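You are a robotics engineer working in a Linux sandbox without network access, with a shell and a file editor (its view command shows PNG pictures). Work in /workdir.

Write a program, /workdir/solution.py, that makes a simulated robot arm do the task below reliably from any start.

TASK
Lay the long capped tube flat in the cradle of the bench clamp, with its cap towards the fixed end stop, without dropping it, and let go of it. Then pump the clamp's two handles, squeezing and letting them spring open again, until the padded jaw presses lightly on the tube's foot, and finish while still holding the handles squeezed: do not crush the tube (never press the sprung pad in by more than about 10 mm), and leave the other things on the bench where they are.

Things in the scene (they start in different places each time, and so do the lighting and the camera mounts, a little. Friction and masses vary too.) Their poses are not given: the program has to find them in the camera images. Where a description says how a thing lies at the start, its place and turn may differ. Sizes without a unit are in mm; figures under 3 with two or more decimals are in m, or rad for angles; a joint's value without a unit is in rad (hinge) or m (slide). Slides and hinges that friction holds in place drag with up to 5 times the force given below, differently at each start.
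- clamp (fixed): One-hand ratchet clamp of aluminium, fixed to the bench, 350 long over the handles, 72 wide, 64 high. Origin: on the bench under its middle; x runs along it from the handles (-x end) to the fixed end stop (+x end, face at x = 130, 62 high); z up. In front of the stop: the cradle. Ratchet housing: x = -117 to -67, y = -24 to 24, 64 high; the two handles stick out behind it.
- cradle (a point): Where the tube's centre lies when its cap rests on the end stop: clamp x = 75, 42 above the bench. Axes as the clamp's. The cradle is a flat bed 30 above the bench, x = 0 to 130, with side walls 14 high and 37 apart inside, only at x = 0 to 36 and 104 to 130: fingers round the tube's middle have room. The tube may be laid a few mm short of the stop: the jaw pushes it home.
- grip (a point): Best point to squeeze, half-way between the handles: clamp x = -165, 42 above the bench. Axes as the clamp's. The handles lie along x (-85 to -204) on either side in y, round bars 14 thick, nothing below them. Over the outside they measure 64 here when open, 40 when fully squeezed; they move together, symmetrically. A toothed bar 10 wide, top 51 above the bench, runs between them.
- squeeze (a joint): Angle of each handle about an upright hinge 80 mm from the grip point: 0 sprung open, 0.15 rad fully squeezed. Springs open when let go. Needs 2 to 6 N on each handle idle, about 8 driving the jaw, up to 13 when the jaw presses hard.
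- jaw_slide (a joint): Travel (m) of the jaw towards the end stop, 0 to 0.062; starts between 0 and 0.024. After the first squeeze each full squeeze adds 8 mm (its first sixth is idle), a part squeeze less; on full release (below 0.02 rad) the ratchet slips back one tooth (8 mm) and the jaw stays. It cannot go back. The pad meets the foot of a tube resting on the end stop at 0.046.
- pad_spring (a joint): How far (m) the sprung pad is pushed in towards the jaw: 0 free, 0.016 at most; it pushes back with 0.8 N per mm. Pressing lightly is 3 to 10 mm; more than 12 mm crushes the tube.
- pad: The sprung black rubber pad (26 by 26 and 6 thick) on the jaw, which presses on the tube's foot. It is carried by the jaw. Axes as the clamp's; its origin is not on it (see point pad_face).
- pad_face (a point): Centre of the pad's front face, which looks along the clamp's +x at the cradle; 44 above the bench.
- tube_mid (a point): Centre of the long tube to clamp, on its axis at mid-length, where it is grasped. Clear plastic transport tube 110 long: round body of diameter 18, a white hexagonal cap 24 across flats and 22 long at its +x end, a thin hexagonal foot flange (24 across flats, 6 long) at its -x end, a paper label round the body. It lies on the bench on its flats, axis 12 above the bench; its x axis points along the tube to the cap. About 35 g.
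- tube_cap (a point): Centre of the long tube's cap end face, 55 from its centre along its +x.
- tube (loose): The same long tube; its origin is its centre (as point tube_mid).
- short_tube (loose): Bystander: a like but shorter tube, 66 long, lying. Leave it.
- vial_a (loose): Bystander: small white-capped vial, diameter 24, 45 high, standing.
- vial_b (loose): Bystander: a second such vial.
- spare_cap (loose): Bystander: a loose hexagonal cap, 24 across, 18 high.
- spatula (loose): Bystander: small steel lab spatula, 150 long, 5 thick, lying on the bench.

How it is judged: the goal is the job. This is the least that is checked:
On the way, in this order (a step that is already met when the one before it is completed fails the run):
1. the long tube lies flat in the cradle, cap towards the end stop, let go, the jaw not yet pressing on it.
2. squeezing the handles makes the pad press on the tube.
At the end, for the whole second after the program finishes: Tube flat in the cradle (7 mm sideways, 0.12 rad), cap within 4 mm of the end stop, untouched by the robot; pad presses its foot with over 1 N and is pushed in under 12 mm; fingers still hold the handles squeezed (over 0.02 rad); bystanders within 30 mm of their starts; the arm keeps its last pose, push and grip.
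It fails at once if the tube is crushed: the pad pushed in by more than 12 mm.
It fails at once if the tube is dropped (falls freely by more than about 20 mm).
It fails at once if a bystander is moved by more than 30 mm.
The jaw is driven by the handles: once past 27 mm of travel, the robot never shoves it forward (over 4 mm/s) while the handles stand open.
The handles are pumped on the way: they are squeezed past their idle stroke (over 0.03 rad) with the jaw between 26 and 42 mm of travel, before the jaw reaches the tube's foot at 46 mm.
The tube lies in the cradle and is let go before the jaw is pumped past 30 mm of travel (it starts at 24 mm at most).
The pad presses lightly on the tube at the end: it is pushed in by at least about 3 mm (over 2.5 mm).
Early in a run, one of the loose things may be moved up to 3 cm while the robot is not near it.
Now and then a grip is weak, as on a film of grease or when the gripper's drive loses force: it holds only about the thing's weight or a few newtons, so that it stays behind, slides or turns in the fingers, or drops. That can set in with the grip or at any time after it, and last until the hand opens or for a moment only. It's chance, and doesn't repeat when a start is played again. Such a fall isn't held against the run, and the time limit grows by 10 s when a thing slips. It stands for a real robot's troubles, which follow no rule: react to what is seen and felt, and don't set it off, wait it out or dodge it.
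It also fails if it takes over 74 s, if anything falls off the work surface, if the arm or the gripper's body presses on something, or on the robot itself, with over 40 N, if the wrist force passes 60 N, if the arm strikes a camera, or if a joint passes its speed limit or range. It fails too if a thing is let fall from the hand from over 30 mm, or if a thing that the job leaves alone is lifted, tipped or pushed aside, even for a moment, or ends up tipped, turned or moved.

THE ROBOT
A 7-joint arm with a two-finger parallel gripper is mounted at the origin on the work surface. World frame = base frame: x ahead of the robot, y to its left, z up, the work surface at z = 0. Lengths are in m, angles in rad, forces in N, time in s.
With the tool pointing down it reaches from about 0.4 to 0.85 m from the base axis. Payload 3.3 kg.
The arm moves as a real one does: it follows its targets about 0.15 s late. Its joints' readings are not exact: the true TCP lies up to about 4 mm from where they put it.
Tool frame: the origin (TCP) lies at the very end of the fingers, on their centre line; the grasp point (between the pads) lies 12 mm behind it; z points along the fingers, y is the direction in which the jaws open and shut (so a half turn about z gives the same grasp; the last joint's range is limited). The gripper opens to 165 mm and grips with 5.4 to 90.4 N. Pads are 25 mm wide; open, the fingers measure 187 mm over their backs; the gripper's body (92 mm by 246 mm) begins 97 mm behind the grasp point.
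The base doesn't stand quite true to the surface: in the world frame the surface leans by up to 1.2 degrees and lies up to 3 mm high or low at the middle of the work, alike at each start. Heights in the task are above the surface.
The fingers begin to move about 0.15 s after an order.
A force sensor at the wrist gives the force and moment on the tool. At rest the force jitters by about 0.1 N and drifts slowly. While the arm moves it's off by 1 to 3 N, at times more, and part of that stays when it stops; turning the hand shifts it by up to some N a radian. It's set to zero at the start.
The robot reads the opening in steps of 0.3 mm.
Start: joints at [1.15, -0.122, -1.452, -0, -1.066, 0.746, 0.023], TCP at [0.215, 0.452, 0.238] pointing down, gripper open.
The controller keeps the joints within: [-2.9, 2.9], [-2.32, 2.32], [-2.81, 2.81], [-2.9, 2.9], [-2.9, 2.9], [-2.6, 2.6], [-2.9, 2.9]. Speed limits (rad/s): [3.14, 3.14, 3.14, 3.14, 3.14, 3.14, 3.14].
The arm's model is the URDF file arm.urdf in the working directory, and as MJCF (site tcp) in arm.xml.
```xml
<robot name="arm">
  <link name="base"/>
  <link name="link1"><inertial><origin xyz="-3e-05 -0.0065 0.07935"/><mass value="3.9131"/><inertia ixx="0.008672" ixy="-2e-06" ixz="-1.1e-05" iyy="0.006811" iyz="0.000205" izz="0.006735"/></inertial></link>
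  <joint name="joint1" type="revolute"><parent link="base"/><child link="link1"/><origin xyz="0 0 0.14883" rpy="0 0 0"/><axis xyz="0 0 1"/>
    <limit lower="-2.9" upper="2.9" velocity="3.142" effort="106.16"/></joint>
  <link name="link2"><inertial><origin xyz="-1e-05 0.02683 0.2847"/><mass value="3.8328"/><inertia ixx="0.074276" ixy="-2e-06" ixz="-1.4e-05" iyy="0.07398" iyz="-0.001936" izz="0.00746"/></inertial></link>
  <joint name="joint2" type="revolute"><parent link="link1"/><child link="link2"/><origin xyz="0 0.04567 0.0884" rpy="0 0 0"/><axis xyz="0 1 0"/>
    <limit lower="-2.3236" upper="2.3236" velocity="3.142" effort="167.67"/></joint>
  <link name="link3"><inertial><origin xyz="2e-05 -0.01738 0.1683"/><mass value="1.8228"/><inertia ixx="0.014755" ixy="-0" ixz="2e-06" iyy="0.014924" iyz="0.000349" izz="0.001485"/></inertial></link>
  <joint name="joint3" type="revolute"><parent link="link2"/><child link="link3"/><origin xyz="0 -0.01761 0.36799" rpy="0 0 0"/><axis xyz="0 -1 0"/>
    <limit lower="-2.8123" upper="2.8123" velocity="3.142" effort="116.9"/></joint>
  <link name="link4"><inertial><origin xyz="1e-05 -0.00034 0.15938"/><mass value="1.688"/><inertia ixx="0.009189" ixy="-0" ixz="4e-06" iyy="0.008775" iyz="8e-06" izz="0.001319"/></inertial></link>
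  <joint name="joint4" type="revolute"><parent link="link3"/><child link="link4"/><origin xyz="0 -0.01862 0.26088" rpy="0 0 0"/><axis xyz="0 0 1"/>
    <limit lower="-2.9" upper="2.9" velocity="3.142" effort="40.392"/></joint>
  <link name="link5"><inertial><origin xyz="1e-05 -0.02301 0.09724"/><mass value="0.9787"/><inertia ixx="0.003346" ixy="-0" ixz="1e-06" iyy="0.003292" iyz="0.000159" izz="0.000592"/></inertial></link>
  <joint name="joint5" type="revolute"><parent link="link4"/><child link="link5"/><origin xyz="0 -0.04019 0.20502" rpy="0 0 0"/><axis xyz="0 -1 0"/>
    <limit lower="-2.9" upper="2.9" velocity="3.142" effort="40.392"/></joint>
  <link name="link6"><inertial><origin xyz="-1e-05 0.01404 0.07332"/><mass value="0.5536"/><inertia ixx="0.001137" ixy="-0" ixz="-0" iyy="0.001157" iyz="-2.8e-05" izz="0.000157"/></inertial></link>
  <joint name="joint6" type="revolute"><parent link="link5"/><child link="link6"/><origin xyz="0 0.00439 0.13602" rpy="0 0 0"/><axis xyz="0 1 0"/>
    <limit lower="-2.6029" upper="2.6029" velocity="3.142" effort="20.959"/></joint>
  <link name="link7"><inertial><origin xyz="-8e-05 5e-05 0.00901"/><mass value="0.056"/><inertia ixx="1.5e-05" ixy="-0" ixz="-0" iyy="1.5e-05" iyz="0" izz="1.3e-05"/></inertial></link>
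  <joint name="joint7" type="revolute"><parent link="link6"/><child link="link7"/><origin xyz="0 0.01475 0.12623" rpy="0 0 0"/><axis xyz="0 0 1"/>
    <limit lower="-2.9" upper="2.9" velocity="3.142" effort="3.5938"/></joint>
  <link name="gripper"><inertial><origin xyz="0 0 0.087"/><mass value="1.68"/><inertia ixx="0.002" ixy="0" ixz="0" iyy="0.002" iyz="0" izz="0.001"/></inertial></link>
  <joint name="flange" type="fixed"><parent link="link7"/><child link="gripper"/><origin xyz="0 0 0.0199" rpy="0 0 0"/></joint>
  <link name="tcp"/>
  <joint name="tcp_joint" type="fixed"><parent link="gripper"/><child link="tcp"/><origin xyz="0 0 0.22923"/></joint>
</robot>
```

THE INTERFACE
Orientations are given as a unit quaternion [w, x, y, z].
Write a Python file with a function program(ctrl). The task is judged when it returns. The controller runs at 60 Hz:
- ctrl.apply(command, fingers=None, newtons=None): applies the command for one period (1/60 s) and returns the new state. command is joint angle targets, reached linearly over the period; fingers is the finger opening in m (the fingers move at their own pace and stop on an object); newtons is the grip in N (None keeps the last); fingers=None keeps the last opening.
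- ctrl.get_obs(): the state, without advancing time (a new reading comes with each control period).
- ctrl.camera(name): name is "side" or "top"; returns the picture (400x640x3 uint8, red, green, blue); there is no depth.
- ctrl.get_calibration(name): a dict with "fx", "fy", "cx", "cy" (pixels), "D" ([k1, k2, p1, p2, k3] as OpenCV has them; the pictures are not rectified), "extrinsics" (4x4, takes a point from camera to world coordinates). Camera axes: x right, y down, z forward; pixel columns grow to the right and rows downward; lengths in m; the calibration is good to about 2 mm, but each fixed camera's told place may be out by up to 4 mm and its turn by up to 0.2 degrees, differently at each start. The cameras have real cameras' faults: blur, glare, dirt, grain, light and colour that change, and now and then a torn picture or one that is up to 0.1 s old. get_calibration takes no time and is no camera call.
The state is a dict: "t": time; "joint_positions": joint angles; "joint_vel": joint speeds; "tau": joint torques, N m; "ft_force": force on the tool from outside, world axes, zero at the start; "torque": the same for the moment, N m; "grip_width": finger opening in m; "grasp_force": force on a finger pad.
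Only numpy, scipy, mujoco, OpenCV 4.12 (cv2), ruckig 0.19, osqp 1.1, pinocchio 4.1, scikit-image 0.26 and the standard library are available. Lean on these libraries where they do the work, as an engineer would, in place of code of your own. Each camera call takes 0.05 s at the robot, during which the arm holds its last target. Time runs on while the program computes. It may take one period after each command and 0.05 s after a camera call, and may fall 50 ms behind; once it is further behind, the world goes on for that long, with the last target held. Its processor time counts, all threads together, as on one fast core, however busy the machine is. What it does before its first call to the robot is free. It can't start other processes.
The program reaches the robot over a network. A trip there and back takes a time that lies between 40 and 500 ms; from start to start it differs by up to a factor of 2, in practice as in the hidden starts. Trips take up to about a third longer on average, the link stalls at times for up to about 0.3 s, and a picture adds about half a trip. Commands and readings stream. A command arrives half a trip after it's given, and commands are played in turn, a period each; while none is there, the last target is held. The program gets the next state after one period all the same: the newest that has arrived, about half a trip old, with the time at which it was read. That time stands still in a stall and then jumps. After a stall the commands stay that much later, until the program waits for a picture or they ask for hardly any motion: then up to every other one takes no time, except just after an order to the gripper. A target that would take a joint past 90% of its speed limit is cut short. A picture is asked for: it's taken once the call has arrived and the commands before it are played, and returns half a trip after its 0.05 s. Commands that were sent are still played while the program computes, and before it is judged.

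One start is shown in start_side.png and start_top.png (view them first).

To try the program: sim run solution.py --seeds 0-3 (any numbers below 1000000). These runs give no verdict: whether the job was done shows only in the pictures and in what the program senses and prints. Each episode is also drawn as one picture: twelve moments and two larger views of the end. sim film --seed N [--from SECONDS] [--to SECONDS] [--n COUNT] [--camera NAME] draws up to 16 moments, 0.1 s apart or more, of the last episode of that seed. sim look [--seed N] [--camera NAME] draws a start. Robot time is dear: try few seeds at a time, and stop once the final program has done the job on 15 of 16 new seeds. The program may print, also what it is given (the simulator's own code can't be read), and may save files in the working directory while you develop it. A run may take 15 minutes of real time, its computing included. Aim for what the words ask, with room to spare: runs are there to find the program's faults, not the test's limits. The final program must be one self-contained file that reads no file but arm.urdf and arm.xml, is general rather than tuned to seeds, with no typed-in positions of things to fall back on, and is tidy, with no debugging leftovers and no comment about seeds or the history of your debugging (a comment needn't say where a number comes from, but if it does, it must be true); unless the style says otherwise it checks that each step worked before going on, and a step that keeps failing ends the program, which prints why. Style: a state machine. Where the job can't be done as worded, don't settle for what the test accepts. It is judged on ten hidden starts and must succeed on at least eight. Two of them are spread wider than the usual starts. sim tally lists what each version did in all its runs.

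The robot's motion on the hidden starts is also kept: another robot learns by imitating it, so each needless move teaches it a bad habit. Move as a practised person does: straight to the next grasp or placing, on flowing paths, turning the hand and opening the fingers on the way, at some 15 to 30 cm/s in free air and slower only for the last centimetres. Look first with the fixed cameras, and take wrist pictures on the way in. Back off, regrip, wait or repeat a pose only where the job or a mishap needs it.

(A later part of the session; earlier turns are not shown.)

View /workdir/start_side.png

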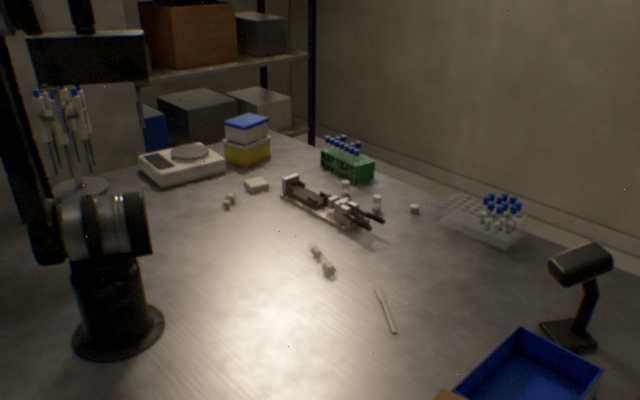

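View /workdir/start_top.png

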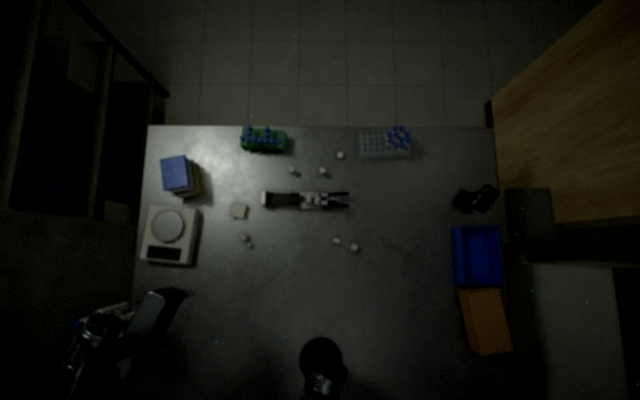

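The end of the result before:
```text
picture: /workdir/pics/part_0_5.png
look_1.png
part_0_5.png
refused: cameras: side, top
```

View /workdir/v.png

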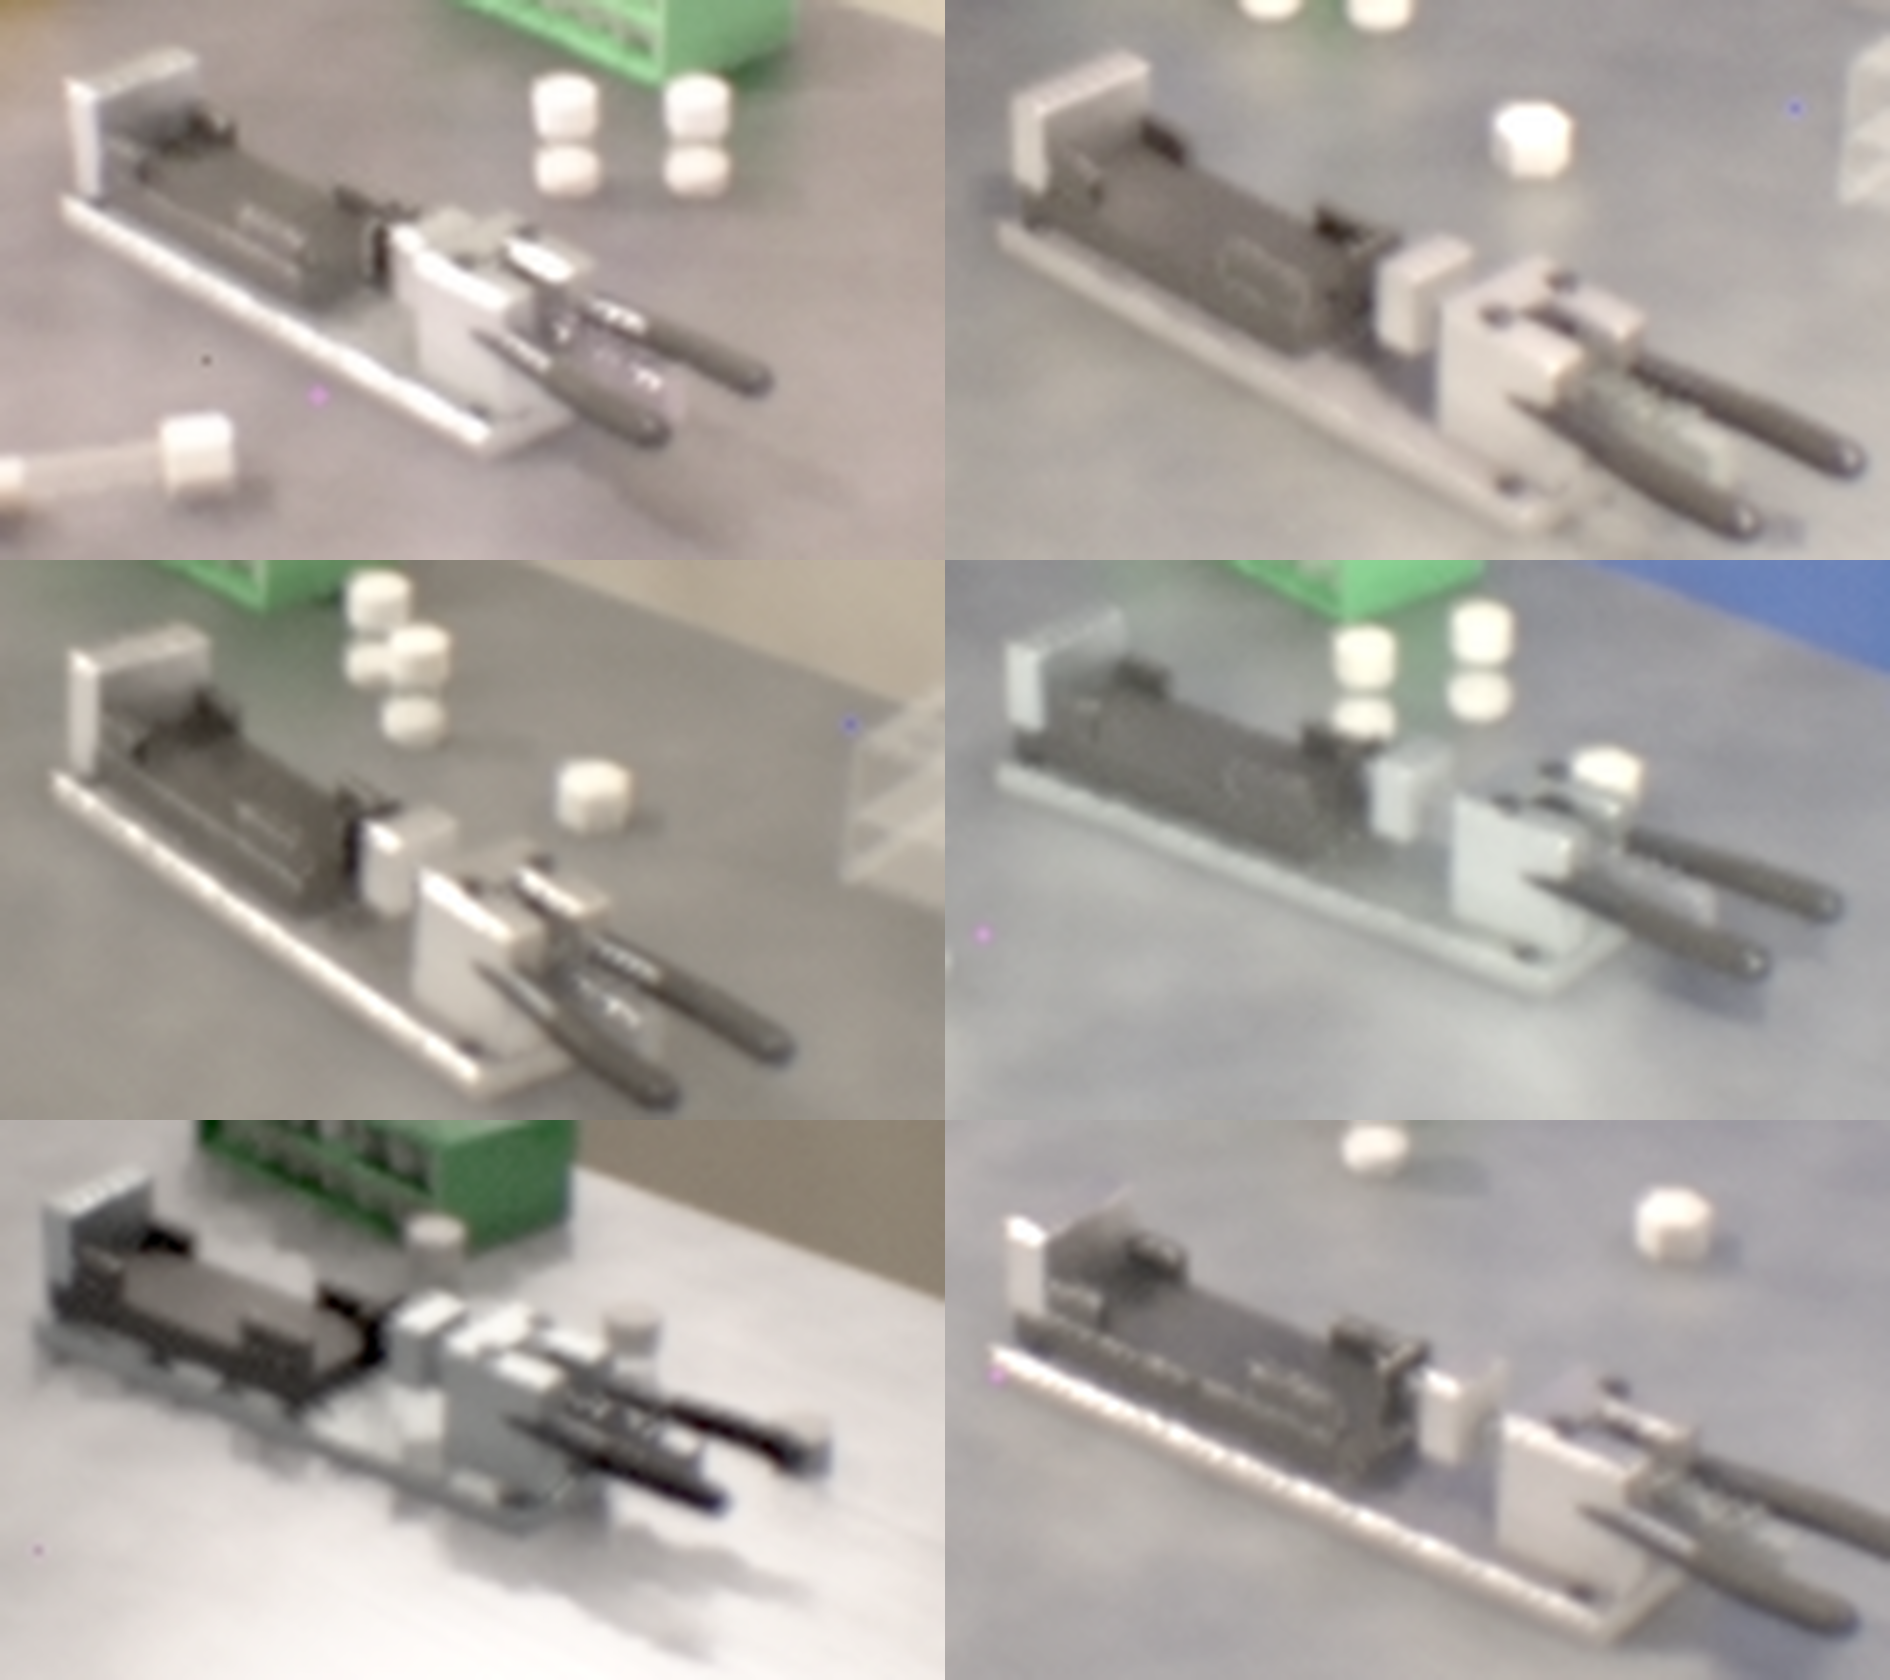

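```bash
cd /workdir; python - <<'E'
import pickle,cv2,numpy as np,glob
for f in sorted(glob.glob('data/s*.pkl')):
    d=pickle.load(open(f,'rb'));o=''
    for n in('side','top'):
        a=np.array(d[n],float).mean(-1); m=np.median(a,0)
        o+=' %s mean %s'%(n,a.mean((1,2)).round(0))
        o+=' sd %.1f'%((a[0]-a[1])[150:300,200:450].std()/1.41)
        o+=' rowmax %s'%np.array([np.abs(cv2.GaussianBlur(x*m.mean()/x.mean()-m,(0,0),1.5)).mean(1).max() for x in a]).round(1)
    print(f[-7:-4],o)
T=[]
for s,(x,y) in ((5,(228,238)),(4,(282,215)),(16,(228,182)),(18,(240,210)),(21,(278,238)),(7,(335,245)),(11,(305,258)),(10,(220,205))):
    d=pickle.load(open('data/s%02d.pkl'%s,'rb'))
    im=np.mean(d['side'],0)[y:y+40,x:x+66]; im=(im/np.percentile(im,99.5)).clip(0,1)*255
    T.append(cv2.resize(im.astype(np.uint8),None,fx=10,fy=10,interpolation=cv2.INTER_LANCZOS4))
cv2.imwrite('v.png',np.vstack([np.hstack(T[i:i+2]) for i in range(0,8,2)])[...,::-1])
E
```

View /workdir/v.png

View /workdir/pics/part_0_5.png

```text
s00  side mean [109. 106. 109. 109.] sd 1.2 rowmax [0.3 1.3 0.3 0.3] top mean [ 98.  96. 100.  96.] sd 1.6 rowmax [0.4 0.8 1.6 0.9]
s01  side mean [88. 89. 89. 89.] sd 2.8 rowmax [2.9 3.2 3.4 2.4] top mean [68. 70. 70. 69.] sd 1.8 rowmax [0.8 0.5 0.6 0.4]
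s02  side mean [72. 72. 72.] sd 1.3 rowmax [0.3 0.3 0.3] top mean [54. 55. 55.] sd 3.0 rowmax [3.4 2.1 1.3]
s03  side mean [78. 79. 79.] sd 1.2 rowmax [0.5 0.4 0.5] top mean [86. 86. 86.] sd 1.6 rowmax [0.7 0.7 0.7]
s04  side mean [87. 86. 86.] sd 3.5 rowmax [2.  1.7 2.2] top mean [83. 82. 81.] sd 5.3 rowmax [6.8 1.7 1.1]
s05  side mean [156. 156. 156.] sd 1.6 rowmax [0.9 1.  1. ] top mean [92. 94. 92.] sd 1.6 rowmax [0.5 0.8 0.4]
s06  side mean [52. 54. 54.] sd 3.5 rowmax [8.1 5.9 6.6] top mean [62. 63. 64.] sd 4.6 rowmax [6.6 5.3 6.1]
s07  side mean [95. 95. 96.] sd 1.7 rowmax [2.  2.4 4.2] top mean [85. 82. 85.] sd 1.9 rowmax [0.6 1.6 0.6]
s08  side mean [113. 109. 113.] sd 1.3 rowmax [0.4 0.6 0.3] top mean [26. 28. 26.] sd 6.8 rowmax [3.8 9.5 3.6]
s09  side mean [107. 107. 106.] sd 1.1 rowmax [0.3 0.2 0.3] top mean [138. 141. 138.] sd 2.9 rowmax [2.7 4.3 3.3]
s10  side mean [80. 87. 81.] sd 6.7 rowmax [ 1.8 15.9  1.9] top mean [98. 98. 98.] sd 1.6 rowmax [0.5 0.5 0.5]
s11  side mean [134. 126. 140.] sd 2.5 rowmax [ 6.4  7.2 39.4] top mean [156. 156. 159.] sd 2.3 rowmax [4.3 1.  5. ]
s12  side mean [91. 89. 90.] sd 8.2 rowmax [17.7  2.   2.3] top mean [97. 97. 97.] sd 1.4 rowmax [0.5 0.5 0.5]
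s13  side mean [85. 87. 81.] sd 1.3 rowmax [0.3 1.1 2.5] top mean [61. 61. 61.] sd 1.9 rowmax [1.1 1.4 1.4]
s14  side mean [114. 115. 114.] sd 1.3 rowmax [1.  1.1 2.4] top mean [72. 73. 75.] sd 17.6 rowmax [27.6  3.4  3.4]
s15  side mean [95. 91. 92.] sd 2.3 rowmax [2.3 3.4 2.9] top mean [81. 81. 81.] sd 1.5 rowmax [0.3 0.3 0.4]
s16  side mean [119. 115. 120.] sd 1.5 rowmax [0.4 1.  0.8] top mean [86. 86. 86.] sd 1.9 rowmax [1.2 1.1 1.6]
s17  side mean [70. 70. 72.] sd 2.4 rowmax [1.2 1.7 2.2] top mean [90. 91. 91.] sd 1.6 rowmax [0.8 0.3 0.8]
s18  side mean [147. 145. 145.] sd 1.6 rowmax [0.9 0.7 0.7] top mean [144. 146. 141.] sd 1.5 rowmax [0.4 0.7 1.1]
s19  side mean [ 98. 103. 100.] sd 1.4 rowmax [0.4 0.4 0.2] top mean [54. 56. 56.] sd 1.8 rowmax [1.2 0.6 0.7]
s20  side mean [90. 86. 86.] sd 1.3 rowmax [0.6 0.3 0.3] top mean [88. 87. 88.] sd 28.7 rowmax [17.5 45.9 22.5]
s21  side mean [92. 92. 86.] sd 2.5 rowmax [1.9 1.7 3.2] top mean [73. 73. 71.] sd 1.9 rowmax [1.2 0.8 1.5]
s22  side mean [84. 89. 85.] sd 2.3 rowmax [1.4 2.7 0.8] top mean [77. 75. 73.] sd 12.2 rowmax [16.8 17.6 33.7]
s23  side mean [105. 112. 115.] sd 2.0 rowmax [3.6 0.8 4.1] top mean [67. 66. 67.] sd 1.6 rowmax [0.4 0.7 0.4]
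```

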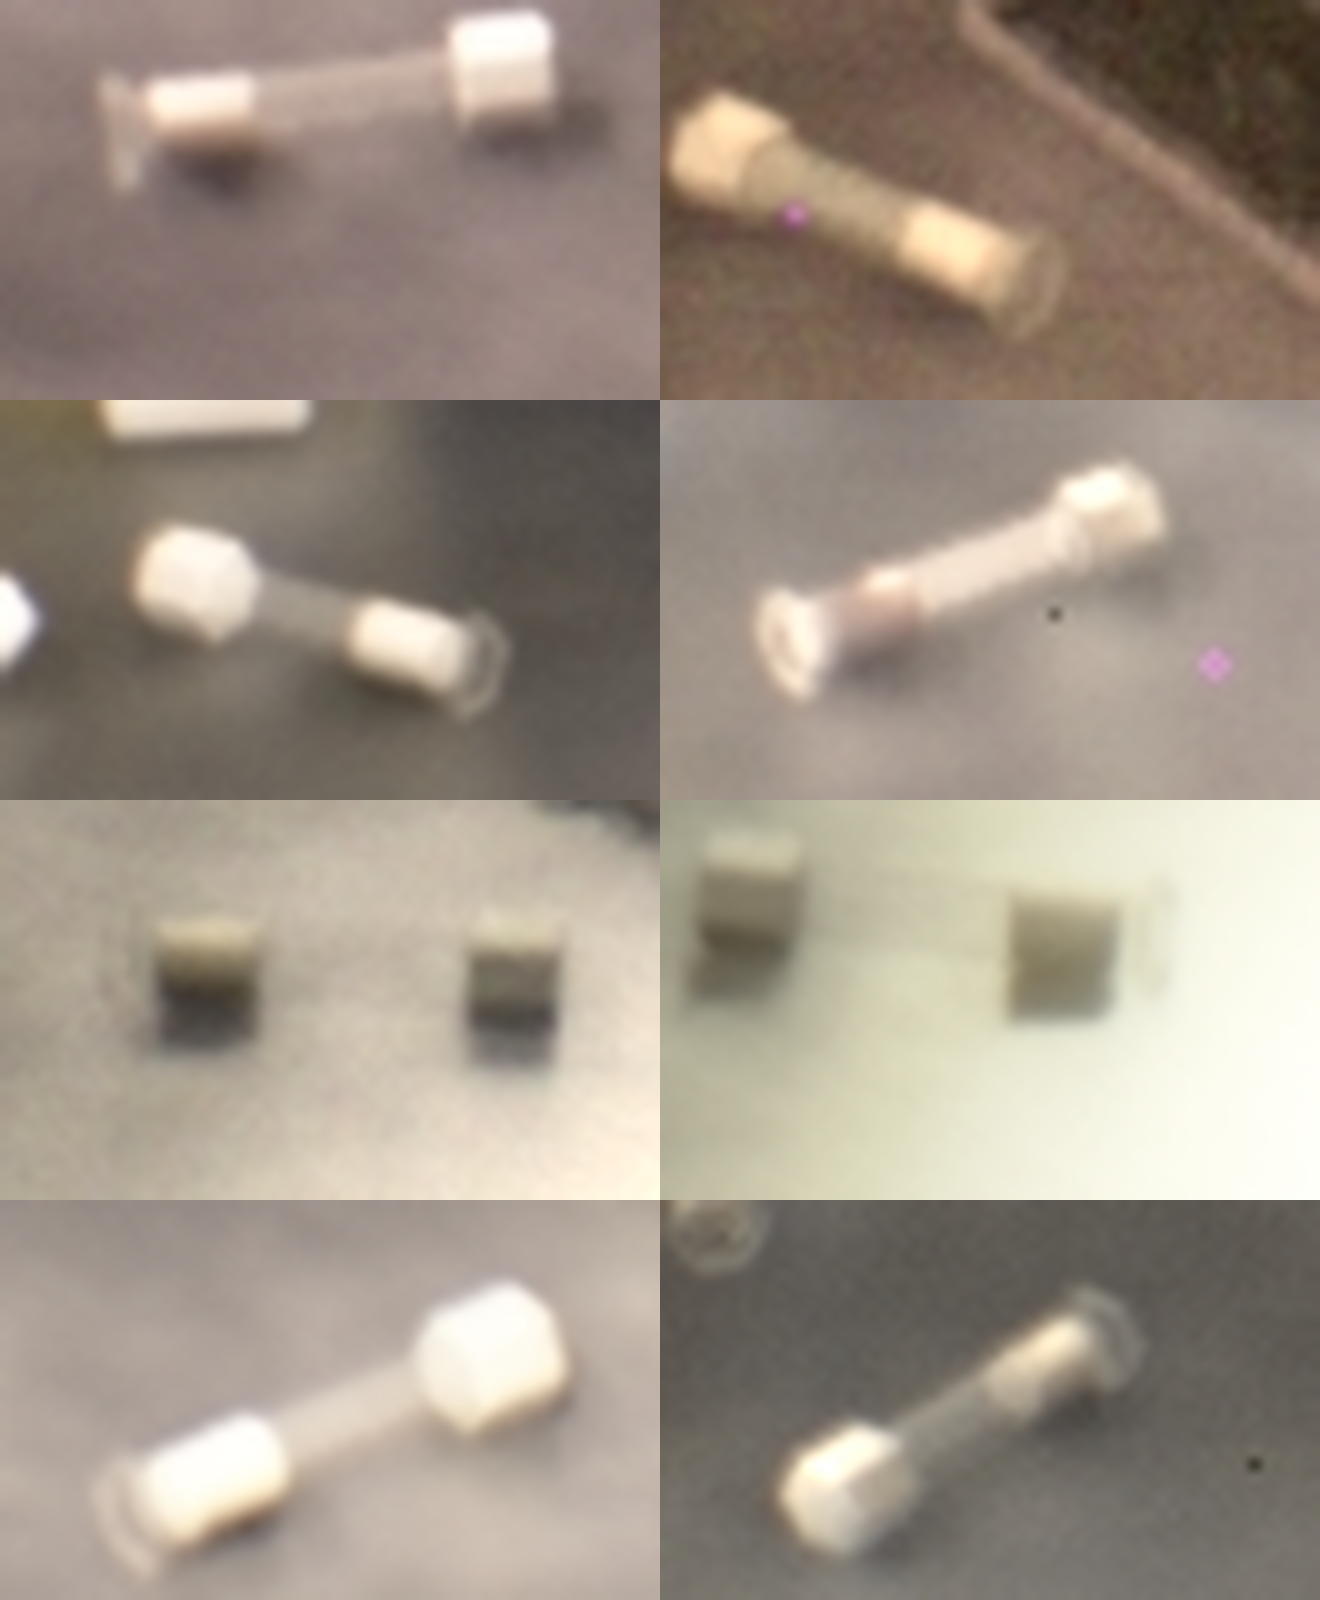

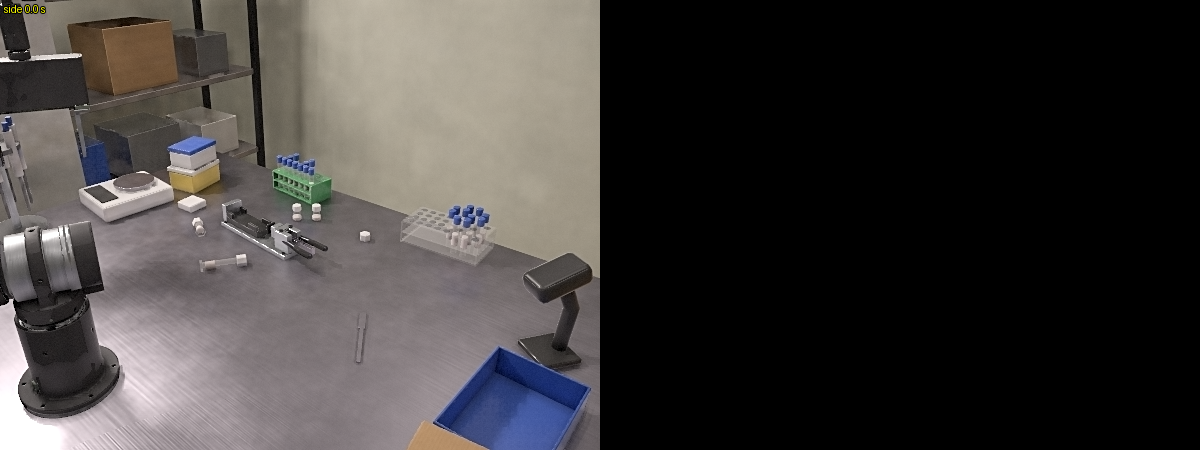

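```bash
cd /workdir; python - <<'E'
import pickle,cv2,numpy as np,glob
R=[]
for s,n in((14,'top'),(20,'top'),(22,'top'),(12,'side'),(11,'side')):
    d=pickle.load(open('data/s%02d.pkl'%s,'rb')); R.append(np.hstack(d[n]))
cv2.imwrite('v.png',np.vstack(R)[...,::-1])
E
```

View /workdir/v.png

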